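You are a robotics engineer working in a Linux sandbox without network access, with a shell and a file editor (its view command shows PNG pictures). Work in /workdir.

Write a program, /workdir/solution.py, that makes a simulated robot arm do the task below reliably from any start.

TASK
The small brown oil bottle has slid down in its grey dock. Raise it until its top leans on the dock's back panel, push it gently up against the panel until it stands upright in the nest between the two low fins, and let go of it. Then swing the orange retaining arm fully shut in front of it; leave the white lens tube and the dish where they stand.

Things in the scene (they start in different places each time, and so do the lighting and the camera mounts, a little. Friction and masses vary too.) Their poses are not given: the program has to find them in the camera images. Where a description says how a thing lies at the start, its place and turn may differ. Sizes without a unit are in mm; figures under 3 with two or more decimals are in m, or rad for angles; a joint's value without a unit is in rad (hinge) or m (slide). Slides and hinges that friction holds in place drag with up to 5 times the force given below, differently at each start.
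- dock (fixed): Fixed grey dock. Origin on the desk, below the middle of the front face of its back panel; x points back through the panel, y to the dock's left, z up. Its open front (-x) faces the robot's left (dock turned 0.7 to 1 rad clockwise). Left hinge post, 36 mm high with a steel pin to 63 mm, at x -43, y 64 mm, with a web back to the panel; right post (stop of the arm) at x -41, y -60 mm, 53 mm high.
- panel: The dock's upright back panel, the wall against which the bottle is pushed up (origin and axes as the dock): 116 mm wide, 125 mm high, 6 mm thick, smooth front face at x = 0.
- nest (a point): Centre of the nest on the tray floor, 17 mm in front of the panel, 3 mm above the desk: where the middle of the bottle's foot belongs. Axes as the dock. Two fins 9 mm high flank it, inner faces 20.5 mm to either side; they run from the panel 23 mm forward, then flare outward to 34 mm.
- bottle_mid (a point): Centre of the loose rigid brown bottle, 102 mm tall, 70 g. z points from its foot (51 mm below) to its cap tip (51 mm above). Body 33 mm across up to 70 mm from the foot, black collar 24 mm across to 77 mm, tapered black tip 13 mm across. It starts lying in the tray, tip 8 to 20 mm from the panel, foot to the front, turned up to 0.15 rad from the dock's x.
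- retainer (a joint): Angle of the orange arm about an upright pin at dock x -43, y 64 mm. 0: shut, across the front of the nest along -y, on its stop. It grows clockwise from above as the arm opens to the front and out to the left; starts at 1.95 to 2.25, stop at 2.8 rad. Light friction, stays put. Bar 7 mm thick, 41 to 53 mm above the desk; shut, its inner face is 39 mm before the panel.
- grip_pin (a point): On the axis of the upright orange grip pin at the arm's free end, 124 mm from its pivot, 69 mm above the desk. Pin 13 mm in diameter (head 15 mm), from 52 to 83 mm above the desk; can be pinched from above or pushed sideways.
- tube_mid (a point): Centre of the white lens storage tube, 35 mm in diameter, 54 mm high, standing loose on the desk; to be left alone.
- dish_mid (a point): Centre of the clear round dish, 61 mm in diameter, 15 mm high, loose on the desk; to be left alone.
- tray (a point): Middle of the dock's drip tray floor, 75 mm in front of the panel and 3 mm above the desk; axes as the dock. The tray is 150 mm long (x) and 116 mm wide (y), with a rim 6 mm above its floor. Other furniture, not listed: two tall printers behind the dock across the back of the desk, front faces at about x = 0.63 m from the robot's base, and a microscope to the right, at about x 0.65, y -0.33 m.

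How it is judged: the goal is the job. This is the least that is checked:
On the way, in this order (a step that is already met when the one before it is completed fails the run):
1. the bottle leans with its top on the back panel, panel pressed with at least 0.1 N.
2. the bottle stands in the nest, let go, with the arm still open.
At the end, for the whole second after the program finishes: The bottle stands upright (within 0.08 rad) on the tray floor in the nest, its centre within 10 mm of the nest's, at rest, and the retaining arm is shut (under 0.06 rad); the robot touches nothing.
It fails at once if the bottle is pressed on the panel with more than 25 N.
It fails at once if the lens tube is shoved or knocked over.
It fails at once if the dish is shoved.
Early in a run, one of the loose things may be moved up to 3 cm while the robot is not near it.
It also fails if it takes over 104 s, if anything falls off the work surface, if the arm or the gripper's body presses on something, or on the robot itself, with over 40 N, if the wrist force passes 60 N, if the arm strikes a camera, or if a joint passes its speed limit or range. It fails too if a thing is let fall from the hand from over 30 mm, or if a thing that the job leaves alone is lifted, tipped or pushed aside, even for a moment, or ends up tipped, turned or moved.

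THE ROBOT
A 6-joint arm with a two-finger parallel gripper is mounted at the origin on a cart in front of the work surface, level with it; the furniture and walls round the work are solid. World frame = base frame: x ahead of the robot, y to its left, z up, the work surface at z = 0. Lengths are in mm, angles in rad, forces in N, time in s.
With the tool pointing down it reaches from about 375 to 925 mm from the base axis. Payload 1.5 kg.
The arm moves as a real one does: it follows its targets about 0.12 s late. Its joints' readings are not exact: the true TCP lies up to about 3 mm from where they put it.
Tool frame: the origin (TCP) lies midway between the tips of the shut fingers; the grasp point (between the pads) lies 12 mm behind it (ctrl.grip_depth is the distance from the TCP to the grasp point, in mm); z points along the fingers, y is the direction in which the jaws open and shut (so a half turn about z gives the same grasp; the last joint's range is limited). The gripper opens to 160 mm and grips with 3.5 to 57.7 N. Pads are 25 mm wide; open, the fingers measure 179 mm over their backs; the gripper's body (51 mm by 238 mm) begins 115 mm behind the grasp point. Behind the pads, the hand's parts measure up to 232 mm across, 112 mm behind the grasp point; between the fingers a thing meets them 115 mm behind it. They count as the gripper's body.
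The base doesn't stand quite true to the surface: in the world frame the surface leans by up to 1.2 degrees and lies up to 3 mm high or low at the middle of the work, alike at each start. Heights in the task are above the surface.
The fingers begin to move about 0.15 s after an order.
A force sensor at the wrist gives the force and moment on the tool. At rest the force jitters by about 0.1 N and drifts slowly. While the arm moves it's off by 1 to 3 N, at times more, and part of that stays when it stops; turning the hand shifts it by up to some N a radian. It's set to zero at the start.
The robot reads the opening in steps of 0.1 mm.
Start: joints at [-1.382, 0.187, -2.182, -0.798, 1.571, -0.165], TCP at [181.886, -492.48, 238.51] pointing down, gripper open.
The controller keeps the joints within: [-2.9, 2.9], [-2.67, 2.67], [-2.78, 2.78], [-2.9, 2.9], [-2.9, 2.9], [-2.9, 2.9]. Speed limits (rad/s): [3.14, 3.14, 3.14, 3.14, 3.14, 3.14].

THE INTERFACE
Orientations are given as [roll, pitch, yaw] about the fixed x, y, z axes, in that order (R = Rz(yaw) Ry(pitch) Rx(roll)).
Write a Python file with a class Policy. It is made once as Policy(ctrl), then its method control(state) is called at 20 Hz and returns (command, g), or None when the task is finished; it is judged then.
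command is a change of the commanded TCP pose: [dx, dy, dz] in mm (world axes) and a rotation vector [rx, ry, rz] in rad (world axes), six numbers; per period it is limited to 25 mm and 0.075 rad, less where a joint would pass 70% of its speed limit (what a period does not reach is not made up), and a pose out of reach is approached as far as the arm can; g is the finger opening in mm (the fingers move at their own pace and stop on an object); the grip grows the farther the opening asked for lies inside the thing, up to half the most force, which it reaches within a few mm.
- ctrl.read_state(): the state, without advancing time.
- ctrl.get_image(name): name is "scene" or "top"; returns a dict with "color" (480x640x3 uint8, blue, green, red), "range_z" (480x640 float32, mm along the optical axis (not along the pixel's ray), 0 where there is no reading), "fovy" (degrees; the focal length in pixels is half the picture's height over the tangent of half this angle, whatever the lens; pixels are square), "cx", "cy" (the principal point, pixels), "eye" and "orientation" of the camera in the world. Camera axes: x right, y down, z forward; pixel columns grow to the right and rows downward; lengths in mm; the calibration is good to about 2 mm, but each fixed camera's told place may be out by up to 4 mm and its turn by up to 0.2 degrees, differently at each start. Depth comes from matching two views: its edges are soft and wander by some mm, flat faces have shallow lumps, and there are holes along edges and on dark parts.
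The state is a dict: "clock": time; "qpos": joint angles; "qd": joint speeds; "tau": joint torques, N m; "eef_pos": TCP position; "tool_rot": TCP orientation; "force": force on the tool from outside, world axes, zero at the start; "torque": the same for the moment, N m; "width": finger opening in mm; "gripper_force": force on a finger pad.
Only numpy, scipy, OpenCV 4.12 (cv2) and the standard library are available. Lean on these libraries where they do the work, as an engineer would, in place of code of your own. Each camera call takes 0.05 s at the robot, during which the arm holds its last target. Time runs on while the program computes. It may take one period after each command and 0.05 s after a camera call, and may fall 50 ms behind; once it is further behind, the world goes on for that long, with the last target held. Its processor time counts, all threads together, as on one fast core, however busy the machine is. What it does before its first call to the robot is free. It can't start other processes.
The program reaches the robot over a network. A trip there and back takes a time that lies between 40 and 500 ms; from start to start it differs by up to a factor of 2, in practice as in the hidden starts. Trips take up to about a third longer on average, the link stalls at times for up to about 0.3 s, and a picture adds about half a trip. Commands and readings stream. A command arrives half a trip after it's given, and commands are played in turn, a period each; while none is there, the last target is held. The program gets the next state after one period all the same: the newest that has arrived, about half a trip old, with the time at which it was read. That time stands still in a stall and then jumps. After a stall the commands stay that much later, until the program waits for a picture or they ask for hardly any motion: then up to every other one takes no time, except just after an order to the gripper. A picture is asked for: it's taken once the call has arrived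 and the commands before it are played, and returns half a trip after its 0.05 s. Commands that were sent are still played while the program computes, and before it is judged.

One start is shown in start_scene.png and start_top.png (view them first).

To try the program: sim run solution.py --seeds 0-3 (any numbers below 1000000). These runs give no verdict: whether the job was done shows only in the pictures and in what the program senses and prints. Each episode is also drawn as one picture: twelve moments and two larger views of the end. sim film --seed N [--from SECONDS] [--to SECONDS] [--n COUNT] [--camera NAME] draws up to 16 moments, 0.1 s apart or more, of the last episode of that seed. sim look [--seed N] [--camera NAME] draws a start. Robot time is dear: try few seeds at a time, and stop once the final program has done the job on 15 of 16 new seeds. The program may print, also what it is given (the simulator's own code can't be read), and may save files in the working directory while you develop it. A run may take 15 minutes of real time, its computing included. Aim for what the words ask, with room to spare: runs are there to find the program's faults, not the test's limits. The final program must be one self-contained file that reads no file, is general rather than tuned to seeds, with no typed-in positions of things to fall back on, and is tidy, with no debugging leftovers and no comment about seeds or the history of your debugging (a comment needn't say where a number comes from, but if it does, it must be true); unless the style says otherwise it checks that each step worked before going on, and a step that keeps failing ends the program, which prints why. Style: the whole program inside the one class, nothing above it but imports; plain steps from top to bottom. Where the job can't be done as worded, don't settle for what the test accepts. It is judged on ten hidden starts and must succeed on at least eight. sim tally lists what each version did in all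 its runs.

View /workdir/start_scene.png

View /workdir/start_top.png

```bash
cd /workdir; ls -la; sim --help; sim run --help; sim look --help; sim film --help; nproc; python3 -c "import matplotlib; print('mpl')"
```

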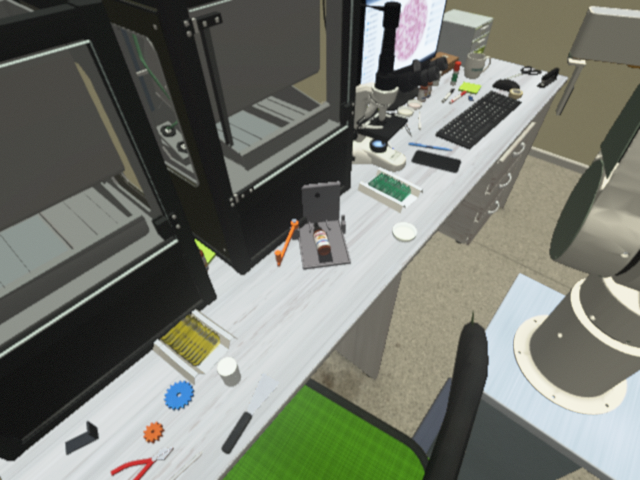

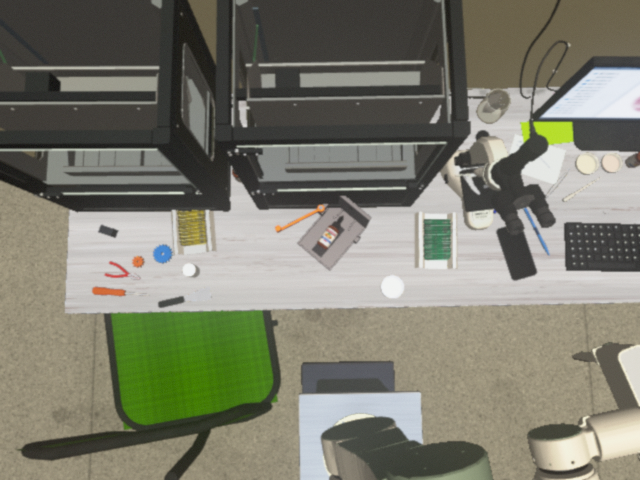

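```text
total 888
drwxr-xr-x  3 agent agent   4096 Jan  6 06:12 .
drwxr-xr-x 23 root  root    4096 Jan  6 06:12 ..
drwxr-xr-x  2 agent agent   4096 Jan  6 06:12 pics
-rw-r--r--  1 agent agent 454009 Jan  1  1970 start_scene.png
-rw-r--r--  1 agent agent 438849 Jan  1  1970 start_top.png
usage: sim [-h] {run,look,film,tally} ...

positional arguments:
  {run,look,film,tally}

options:
  -h, --help            show this help message and exit
usage: sim run [-h] [--seeds SEEDS] [--film] program

positional arguments:
  program

options:
  -h, --help     show this help message and exit
  --seeds SEEDS
  --film
usage: sim look [-h] [--seed SEED] [--camera CAMERA]

options:
  -h, --help       show this help message and exit
  --seed SEED
  --camera CAMERA
usage: sim film [-h] [--seed SEED] [--from START] [--to STOP] [--n N]
                [--camera CAMERA]

options:
  -h, --help       show this help message and exit
  --seed SEED
  --from START
  --to STOP
  --n N
  --camera CAMERA
4
Traceback (most recent call last):
  File "<string>", line 1, in <module>
    import matplotlib; print('mpl')
    ^^^^^^^^^^^^^^^^^
ModuleNotFoundError: No module named 'matplotlib'
```

```bash
cd /workdir; mkdir -p d; cat > grab.py <<'E'
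import numpy as np, pickle, os, time
class Policy:
    def __init__(s, ctrl):
        s.c=ctrl
    def control(s, st):
        out={'st':st}
        for n in ('scene','top'):
            out[n]=[s.c.get_image(n) for i in range(3)]
        print(st, s.c.read_state()['clock'], s.c.grip_depth, [a for a in dir(s.c) if a[0]!='_'])
        for n in ('scene','top'):
            print({k:v for k,v in out[n][0].items() if k not in('color','range_z')})
        k=len(os.listdir('/workdir/d'))
        pickle.dump(out,open('/workdir/d/g%d_%d.pkl'%(k,os.getpid()),'wb'))
        return None
E
sim run grab.py --seeds 0-5; ls d pics; sim look --seed 1 --camera foo
```

```text
seed 0: ran (2.58 s, 0.05 s of it while the program computed)
  peaks (forces smoothed over 0.04 s; joint_speed as a share of its limit): {'wrist_N': 0.04, 'joint_speed': 0.0}
  printed:
    {'clock': 0.0, 'qpos': array([-1.38229179,  0.18701591, -2.18157933, -0.79182333,  1.57075151,
           -0.1652041 ]), 'qd': array([ 0.00043939, -0.00044007, -0.00048574,  0.00012973, -0.00024369,
           -0.00047243]), 'tau': array([ 3.06739797e-01, -3.39000458e+01,  2.18250076e+01, -5.02410136e+00,
            1.67972757e-02,  1.52637615e-03]), 'eef_pos': array([ 181.51638396, -490.86499491,  237.25837584]), 'tool_rot': array([-3.14065414,  0.0059016 , -1.21708479]), 'force': array([0., 0., 0.]), 'torque': array([-7.85358480e-05, -1.10502447e-03,  6.68440795e-04]), 'gripper_force': 0.0, 'width': 160.00799999999998} 1.225 11.5 ['MotionError', 'get_image', 'grip_depth', 'read_state']
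    {'fovy': 66.301932679972, 'cx': 324.64756341717134, 'cy': 238.90728401411795, 'eye': array([154.28904228, 542.06477089, 673.67650674]), 'orientation': array([-2.38773288,  0.00997274, -2.49372911])}
    {'fovy': 49.49061928938643, 'cx': 323.3932024108611, 'cy': 243.52614196269425, 'eye': array([ 371.8756514 ,  114.79490809, 1372.38498591]), 'orientation': array([-3.01794391,  0.00421082, -1.56675419])}
seed 1: ran (2.83 s)
  peaks (forces smoothed over 0.04 s; joint_speed as a share of its limit): {'wrist_N': 0.04, 'joint_speed': 0.0}
  printed:
    {'clock': 0.0, 'qpos': array([-1.38228947,  0.18701803, -2.18158257, -0.79182563,  1.57075217,
           -0.16519797]), 'qd': array([-2.38706870e-04,  3.79458553e-05, -3.41111574e-04,  4.97034407e-04,
            1.64324960e-03,  3.83176184e-04]), 'tau': array([ 3.07573227e-01, -3.39050855e+01,  2.18269098e+01, -5.02353060e+00,
            2.10442496e-02,  3.56805179e-03]), 'eef_pos': array([ 181.51746558, -490.86331623,  237.25633546]), 'tool_rot': array([-3.14065303,  0.00590451, -1.2170886 ]), 'force': array([0., 0., 0.]), 'torque': array([0.01280786, 0.00853808, 0.00482614]), 'gripper_force': 0.0, 'width': 160.00799999999998} 1.4667 11.5 ['MotionError', 'get_image', 'grip_depth', 'read_state']
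    {'fovy': 66.301932679972, 'cx': 324.64756341717134, 'cy': 238.90728401411795, 'eye': array([169.66490909, 559.83673323, 678.13643374]), 'orientation': array([-2.38910994, -0.00378709, -2.43074186])}
    {'fovy': 49.49061928938643, 'cx': 323.3932024108611, 'cy': 243.52614196269425, 'eye': array([ 374.0797866 ,  103.36804956, 1369.38222444]), 'orientation': array([-3.04273770e+00,  2.96468728e-04, -1.59002683e+00])}
seed 2: ran (2.58 s)
  peaks (forces smoothed over 0.04 s; joint_speed as a share of its limit): {'wrist_N': 0.04, 'joint_speed': 0.0}
  printed:
    {'clock': 0.0, 'qpos': array([-1.38228635,  0.18701811, -2.18158108, -0.79182354,  1.57074964,
           -0.16519611]), 'qd': array([-0.00036099, -0.00057428,  0.00111982,  0.00089164,  0.00116811,
           -0.00119346]), 'tau': array([ 3.06753603e-01, -3.39084733e+01,  2.18248574e+01, -5.02417797e+00,
            1.71460092e-02, -2.77938792e-03]), 'eef_pos': array([ 181.5183498 , -490.86305897,  237.25651926]), 'tool_rot': array([-3.14065542,  0.00590559, -1.21708734]), 'force': array([0., 0., 0.]), 'torque': array([-0.00019662,  0.0018607 ,  0.00140314]), 'gripper_force': 0.0, 'width': 160.00799999999998} 1.2167 11.5 ['MotionError', 'get_image', 'grip_depth', 'read_state']
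    {'fovy': 66.301932679972, 'cx': 324.64756341717134, 'cy': 238.90728401411795, 'eye': array([150.4290351 , 540.08611945, 684.30028469]), 'orientation': array([-2.39257338, -0.0091325 , -2.44865823])}
    {'fovy': 49.49061928938643, 'cx': 323.3932024108611, 'cy': 243.52614196269425, 'eye': array([ 359.0121689 ,   96.63040968, 1396.21091779]), 'orientation': array([-3.02312475,  0.01213586, -1.59984466])}
seed 3: ran (2.43 s)
  peaks (forces smoothed over 0.04 s; joint_speed as a share of its limit): {'wrist_N': 0.04, 'joint_speed': 0.0}
  printed:
    {'clock': 0.0, 'qpos': array([-1.3822886 ,  0.18701769, -2.18158339, -0.7918238 ,  1.57075529,
           -0.16519919]), 'qd': array([-0.00052248,  0.00035503,  0.00060356,  0.00108684,  0.00038022,
           -0.00096319]), 'tau': array([ 3.03536903e-01, -3.39141651e+01,  2.18239916e+01, -5.01986619e+00,
            1.89596137e-02, -5.62089150e-04]), 'eef_pos': array([ 181.51856924, -490.86211714,  237.25577419]), 'tool_rot': array([-3.14064956,  0.00590627, -1.21708651]), 'force': array([0., 0., 0.]), 'torque': array([-0.01008292,  0.00157926,  0.00768646]), 'gripper_force': 0.0, 'width': 160.00799999999998} 1.0917 11.5 ['MotionError', 'get_image', 'grip_depth', 'read_state']
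    {'fovy': 66.301932679972, 'cx': 324.64756341717134, 'cy': 238.90728401411795, 'eye': array([159.39448525, 551.28465469, 688.35233789]), 'orientation': array([-2.39608888, -0.02355633, -2.42431295])}
    {'fovy': 49.49061928938643, 'cx': 323.3932024108611, 'cy': 243.52614196269425, 'eye': array([ 374.42117788,   96.11010997, 1391.30727509]), 'orientation': array([-3.03540356,  0.01145191, -1.58343354])}
seed 4: ran (2.68 s)
  peaks (forces smoothed over 0.04 s; joint_speed as a share of its limit): {'wrist_N': 0.04, 'joint_speed': 0.0}
  printed:
    {'clock': 0.0, 'qpos': array([-1.38228893,  0.18701813, -2.18158173, -0.79182195,  1.57075265,
           -0.16519935]), 'qd': array([-1.58129554e-04,  9.72904351e-05,  2.17333472e-04,  1.00141766e-04,
            1.21349851e-04, -2.39175734e-04]), 'tau': array([ 3.06083349e-01, -3.39114553e+01,  2.18239743e+01, -5.02265387e+00,
            1.37089121e-02, -2.11407158e-03]), 'eef_pos': array([ 181.51775246, -490.86260471,  237.25589622]), 'tool_rot': array([-3.14065206,  0.00590733, -1.21708667]), 'force': array([0., 0., 0.]), 'torque': array([ 0.00178863, -0.00334533,  0.01565453]), 'gripper_force': 0.0, 'width': 160.00799999999998} 1.275 11.5 ['MotionError', 'get_image', 'grip_depth', 'read_state']
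    {'fovy': 66.301932679972, 'cx': 324.64756341717134, 'cy': 238.90728401411795, 'eye': array([165.71891593, 563.29294346, 697.83524744]), 'orientation': array([-2.39681603, -0.01408763, -2.45623944])}
    {'fovy': 49.49061928938643, 'cx': 323.3932024108611, 'cy': 243.52614196269425, 'eye': array([ 375.51355474,  102.87287599, 1366.75717416]), 'orientation': array([-3.01490836e+00,  2.30315511e-03, -1.60167309e+00])}
seed 5: ran (2.66 s)
  peaks (forces smoothed over 0.04 s; joint_speed as a share of its limit): {'wrist_N': 0.04, 'joint_speed': 0.0}
  printed:
    {'clock': 0.0, 'qpos': array([-1.38228843,  0.18701567, -2.18158233, -0.79182734,  1.57075309,
           -0.16520226]), 'qd': array([ 2.15496750e-04,  8.99979276e-04,  1.81849702e-05, -3.37364032e-04,
            8.76158206e-04, -4.87848740e-04]), 'tau': array([ 3.06463505e-01, -3.39184992e+01,  2.18201249e+01, -5.02088247e+00,
            1.26773944e-02,  1.77834813e-03]), 'eef_pos': array([ 181.51838542, -490.86389771,  237.25800615]), 'tool_rot': array([-3.1406528 ,  0.00590011, -1.21708327]), 'force': array([0., 0., 0.]), 'torque': array([-0.01506578, -0.0052988 , -0.00128532]), 'gripper_force': 0.0, 'width': 160.00799999999998} 1.3083 11.5 ['MotionError', 'get_image', 'grip_depth', 'read_state']
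    {'fovy': 66.301932679972, 'cx': 324.64756341717134, 'cy': 238.90728401411795, 'eye': array([158.39776965, 568.81111763, 677.10180293]), 'orientation': array([-2.35195099e+00,  7.16994090e-04, -2.43465888e+00])}
    {'fovy': 49.49061928938643, 'cx': 323.3932024108611, 'cy': 243.52614196269425, 'eye': array([ 348.75355606,  102.60415537, 1397.98567071]), 'orientation': array([-3.0093116 ,  0.00483081, -1.58964238])}
6 run
d:
g0_895.pkl
g1_899.pkl
g2_900.pkl
g3_894.pkl
g4_931.pkl
g5_934.pkl

pics:
refused: cameras: scene, top
```

```bash
cd /workdir; cat > u.py <<'E'
import numpy as np, pickle, glob, cv2
from scipy.spatial.transform import Rotation as Ro
def load(): return [pickle.load(open(f,'rb')) for f in sorted(glob.glob('/workdir/d/g*.pkl'))]
def cloud(im):
    f=240/np.tan(np.radians(im['fovy'])/2); v,u=np.mgrid[:480,:640]; z=im['range_z']
    P=np.stack([(u-im['cx'])/f*z,(v-im['cy'])/f*z,z],-1)
    return P@Ro.from_euler('xyz',im['orientation']).as_matrix().T+im['eye']
def proj(im,P):
    f=240/np.tan(np.radians(im['fovy'])/2)
    Q=(np.asarray(P,float)-im['eye'])@Ro.from_euler('xyz',im['orientation']).as_matrix()
    return np.stack([Q[...,0]/Q[...,2]*f+im['cx'],Q[...,1]/Q[...,2]*f+im['cy']],-1)
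E
cat > v.py <<'E'
from u import *
D=load()
for n in('scene','top'):
  rows=[]
  for d in D:
    im=d[n][0]; u,v=proj(im,[520,100,30]).astype(int)
    r=65
    c=im['color'][v-r:v+r,u-r:u+r]; h=cloud(im)[v-r:v+r,u-r:u+r,2]
    hc=cv2.applyColorMap(np.clip((h+10)*255/140,0,255).astype('u1'),cv2.COLORMAP_TURBO); hc[im['range_z'][v-r:v+r,u-r:u+r]==0]=0
    rows.append(np.vstack([cv2.resize(c,None,fx=4,fy=4,interpolation=cv2.INTER_CUBIC),cv2.resize(hc,None,fx=4,fy=4,interpolation=0)]))
  cv2.imwrite(n+'_a.png',np.hstack(rows[:3]));cv2.imwrite(n+'_b.png',np.hstack(rows[3:6]))
cv2.imwrite('alltop.png',np.vstack([np.hstack([d['top'][0]['color'][130:340] for d in D[i:i+2]]) for i in (0,2,4)]))
E
python3 v.py
```

View /workdir/scene_a.png

View /workdir/top_a.png

View /workdir/alltop.png

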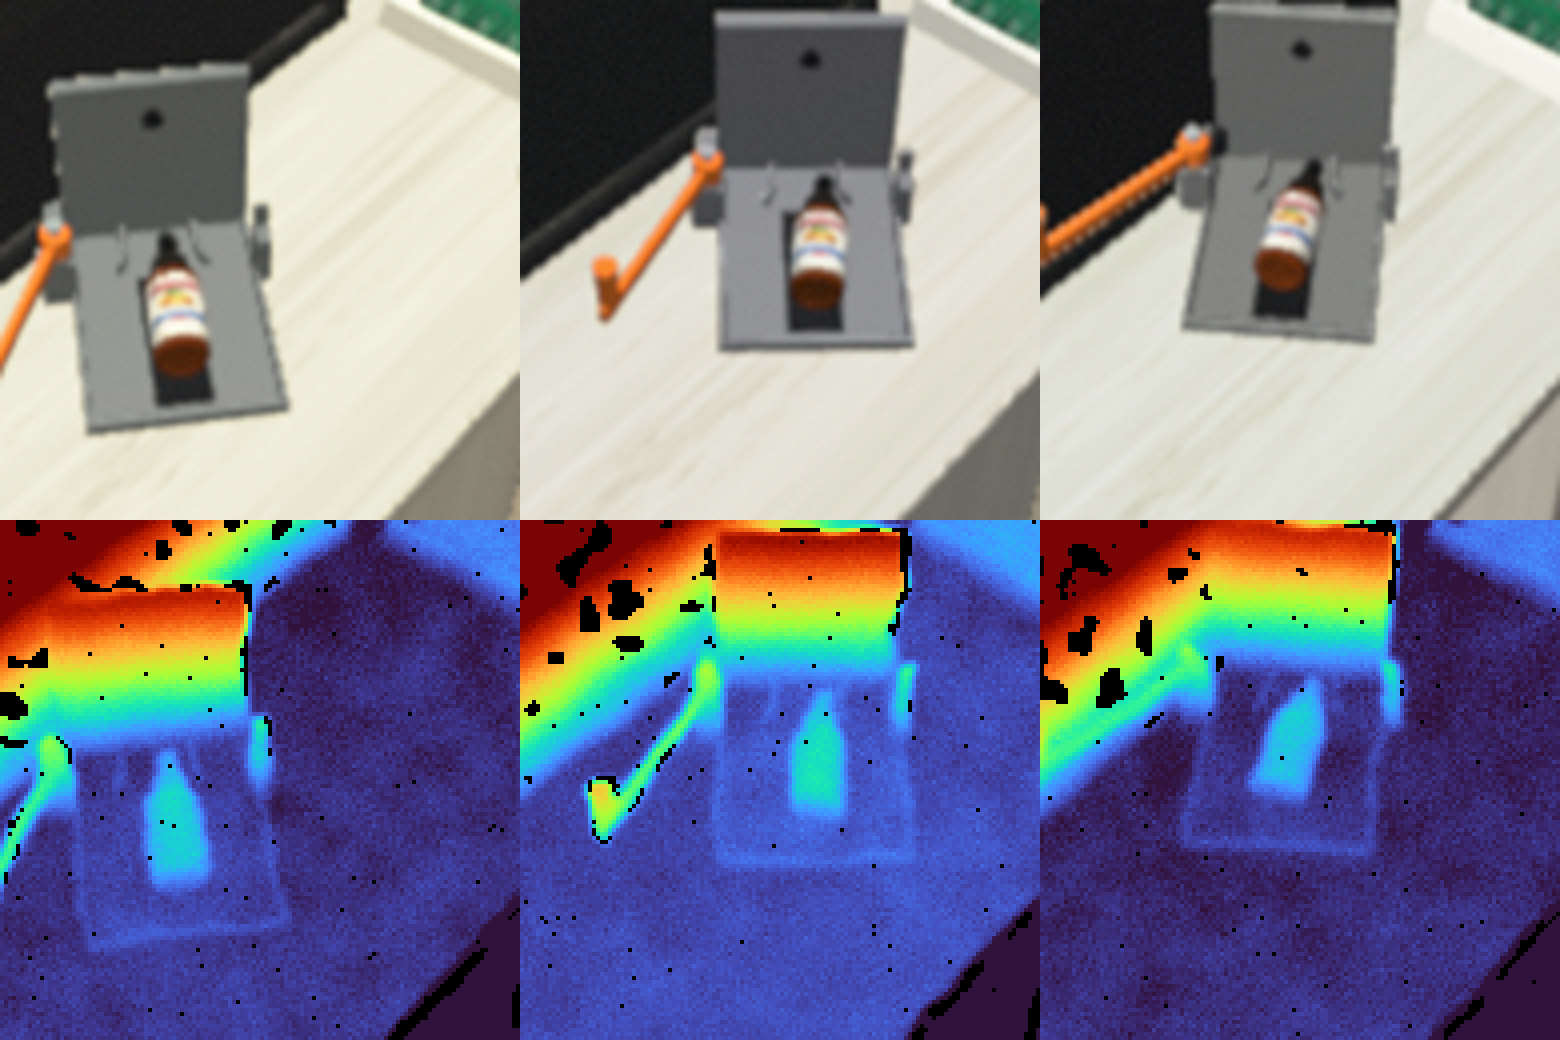

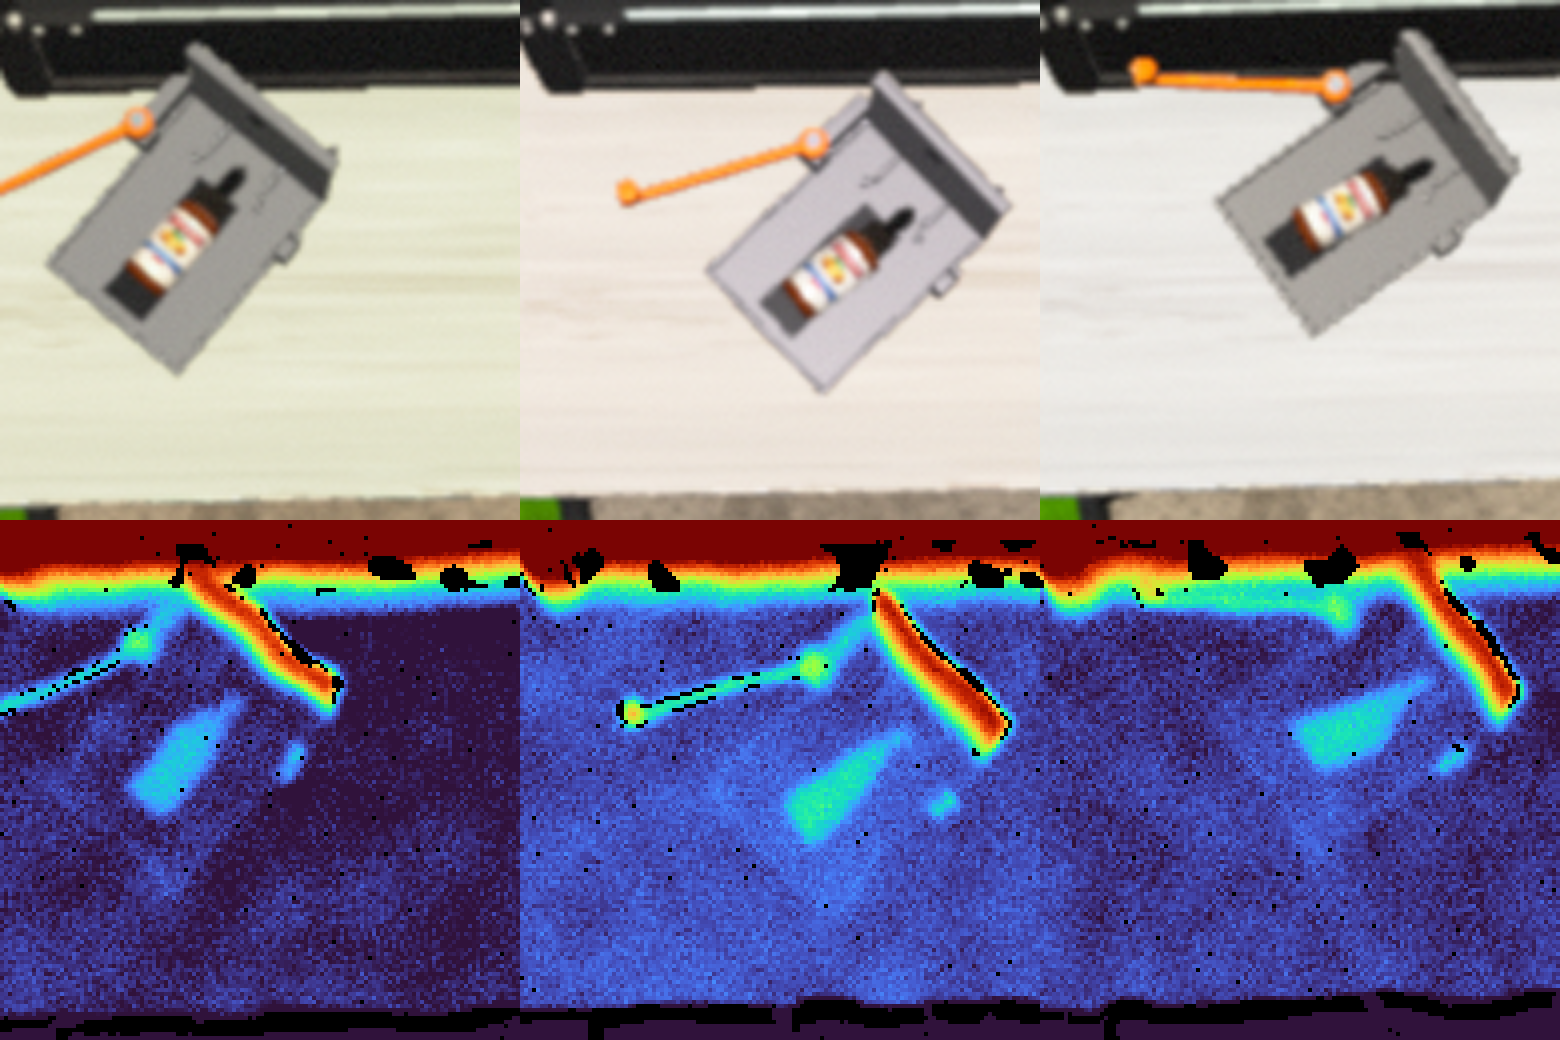

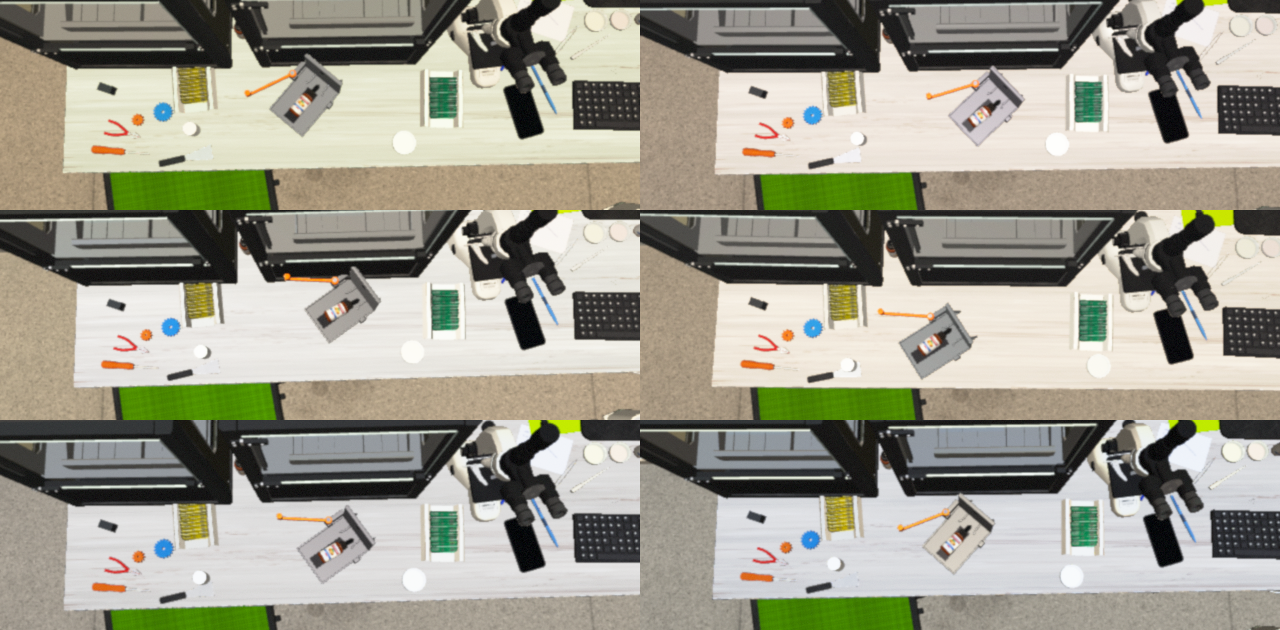

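```bash
cd /workdir; cat > v2.py <<'E'
from u import *
D=load()
np.set_printoptions(precision=1,suppress=True,linewidth=160)
for d in D:
  print()
  for n in('scene','top'):
    im=d[n][0]; P=cloud(im); ok=im['range_z']>0
    m=ok&(P[...,0]>400)&(P[...,0]<610)&(abs(P[...,1]-80)<330)&(abs(P[...,2])<15)
    Q=P[m]; A=np.c_[Q[:,0]-520,Q[:,1]-80,np.ones(len(Q))]; w=np.ones(len(Q),bool)
    for i in range(5):
        c=np.linalg.lstsq(A[w],Q[w,2],rcond=None)[0]; r=Q[:,2]-A@c; w=abs(r)<2*r[w].std()+.5
    z=np.stack([i['range_z'] for i in d[n]]); 
    h=cv2.cvtColor(im['color'],cv2.COLOR_BGR2HSV)
    o=(h[...,0]>6)&(h[...,0]<22)&(h[...,1]>140)&(h[...,2]>170)&ok&(P[...,2]>55)&(P[...,2]<100)&(abs(P[...,1]-200)<150)&(P[...,0]>450)&(P[...,0]<640)
    O=P[o]; O=O[O[:,1]>O[:,1].max()-20] if len(O) else O
    print(n,c*[1000,1000,1],r[w].std().round(2),'frame diff',np.median(abs(z[0]-z[1])[m]),'pin',np.median(O,0))
    if n=='scene':
      print([ (z0,np.percentile(P[ok&(abs(P[...,2]-z0)<25)&(P[...,0]>560)&(P[...,1]>-150)&(P[...,1]<330),0],[.3,5,30])) for z0 in (170,220,270,320,370,420)])
# map of the near front
im=D[0]['scene'][0]; P=cloud(im)[im['range_z']>0]
img=np.zeros((700,1200,3),'u1')
P=P[(P[:,0]>570)&(P[:,0]<680)&(P[:,2]>0)&(P[:,2]<690)&(abs(P[:,1])<590)]
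P=P[np.argsort(-P[:,0])]
col=cv2.applyColorMap(((680-P[:,0])/110*255).astype('u1')[:,None],cv2.COLORMAP_TURBO)[:,0]
for p,c in zip(P,col): cv2.circle(img,(int(600-p[1]),int(699-p[2])),2,c.tolist(),-1)
cv2.imwrite('front.png',img)
im=D[0]['top'][0]; P=cloud(im)[im['range_z']>0]
img=np.zeros((900,1400,3),'u1')
P=P[(P[:,0]>-100)&(P[:,0]<790)&(P[:,2]>-100)&(abs(P[:,1])<690)]
P=P[np.argsort(P[:,2])]
col=cv2.applyColorMap((np.clip(P[:,2]+100,0,700)/700*255).astype('u1')[:,None],cv2.COLORMAP_TURBO)[:,0]
for p,c in zip(P,col): cv2.circle(img,(int(700-p[1]),int(799-p[0])),2,c.tolist(),-1)
for x in range(0,800,100): cv2.line(img,(0,799-x),(1400,799-x),(255,255,255),1)
for y in range(-600,700,100): cv2.line(img,(700-y,0),(700-y,900),(255,255,255),1)
cv2.imwrite('plan.png',img)
E
python3 v2.py
```

View /workdir/front.png

View /workdir/plan.png

```text

scene [-11.6   7.   -4.4] 1.56 frame diff 1.6378174 pin [564.5 287.5  74. ]
[(170, array([643.2, 644.7, 646.9])), (220, array([638.1, 645.3, 681.6])), (270, array([635.5, 646.6, 685.6])), (320, array([646. , 648.1, 683. ])), (370, array([646.6, 649.1, 697.2])), (420, array([646.9, 649.2, 696.9]))]
top [-9.2  8.3 -7.7] 3.02 frame diff 2.9402466 pin [560.2 290.2  66.2]

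scene [-11.9   1.8   0.7] 1.54 frame diff 1.5916748 pin [564.8 201.2  75. ]
[(170, array([640.4, 642.2, 645.9])), (220, array([638.6, 643.5, 675.8])), (270, array([632.5, 644.3, 685.1])), (320, array([643.3, 645.4, 679.8])), (370, array([644.9, 647.5, 704.4])), (420, array([645. , 647.5, 699.9]))]
top [-12.5   3.3   1.6] 3.09 frame diff 3.0880127 pin [561.3 194.9  67.2]

scene [-8.1  7.9 -6. ] 1.52 frame diff 1.6300659 pin [636.2 203.7  69.8]
[(170, array([639.8, 641.5, 644.1])), (220, array([635.4, 642.8, 681.3])), (270, array([632. , 643.8, 682.7])), (320, array([642.7, 644.8, 679.2])), (370, array([643.7, 645.8, 697.8])), (420, array([644.3, 646.3, 697.4]))]
top [-9.   8.3 -2.6] 3.11 frame diff 3.0360107 pin [639.9 194.2  65.5]

scene [-16.9   9.8  -0.6] 1.66 frame diff 1.5355835 pin [554.5 331.2  75.6]
[(170, array([636.4, 638.1, 640.9])), (220, array([632.1, 638.3, 672.2])), (270, array([626.5, 639.7, 679.5])), (320, array([638.1, 641. , 668.8])), (370, array([639.8, 642.2, 693.3])), (420, array([642.1, 644. , 692.8]))]
top [-22.3   8.8  -3.8] 3.18 frame diff 2.9527588 pin [565.2 332.9  65.4]

scene [-12.8   2.3  -1. ] 1.52 frame diff 1.5770264 pin [591.  206.6  75.4]
[(170, array([639.5, 641.1, 644.4])), (220, array([635.4, 641.9, 674.1])), (270, array([631.4, 643.5, 683.1])), (320, array([642.1, 643.9, 667.2])), (370, array([644.3, 646.4, 693.8])), (420, array([644.1, 646.4, 698.3]))]
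top [-12.1   6.6  -6.5] 3.2 frame diff 2.9282227 pin [589.5 210.3  64. ]

scene [-13.2   3.8   0.9] 1.6 frame diff 1.5879822 pin [543.9 267.9  80.1]
[(170, array([641.1, 642.9, 646.3])), (220, array([638. , 643.9, 673.8])), (270, array([634.2, 644.6, 685.4])), (320, array([644.8, 646.4, 671.2])), (370, array([646.1, 648.4, 697.6])), (420, array([646.9, 649.1, 696.8]))]
top [-17.4   5.8  -5.8] 3.11 frame diff 3.0203247 pin [545.2 266.6  62.4]
```

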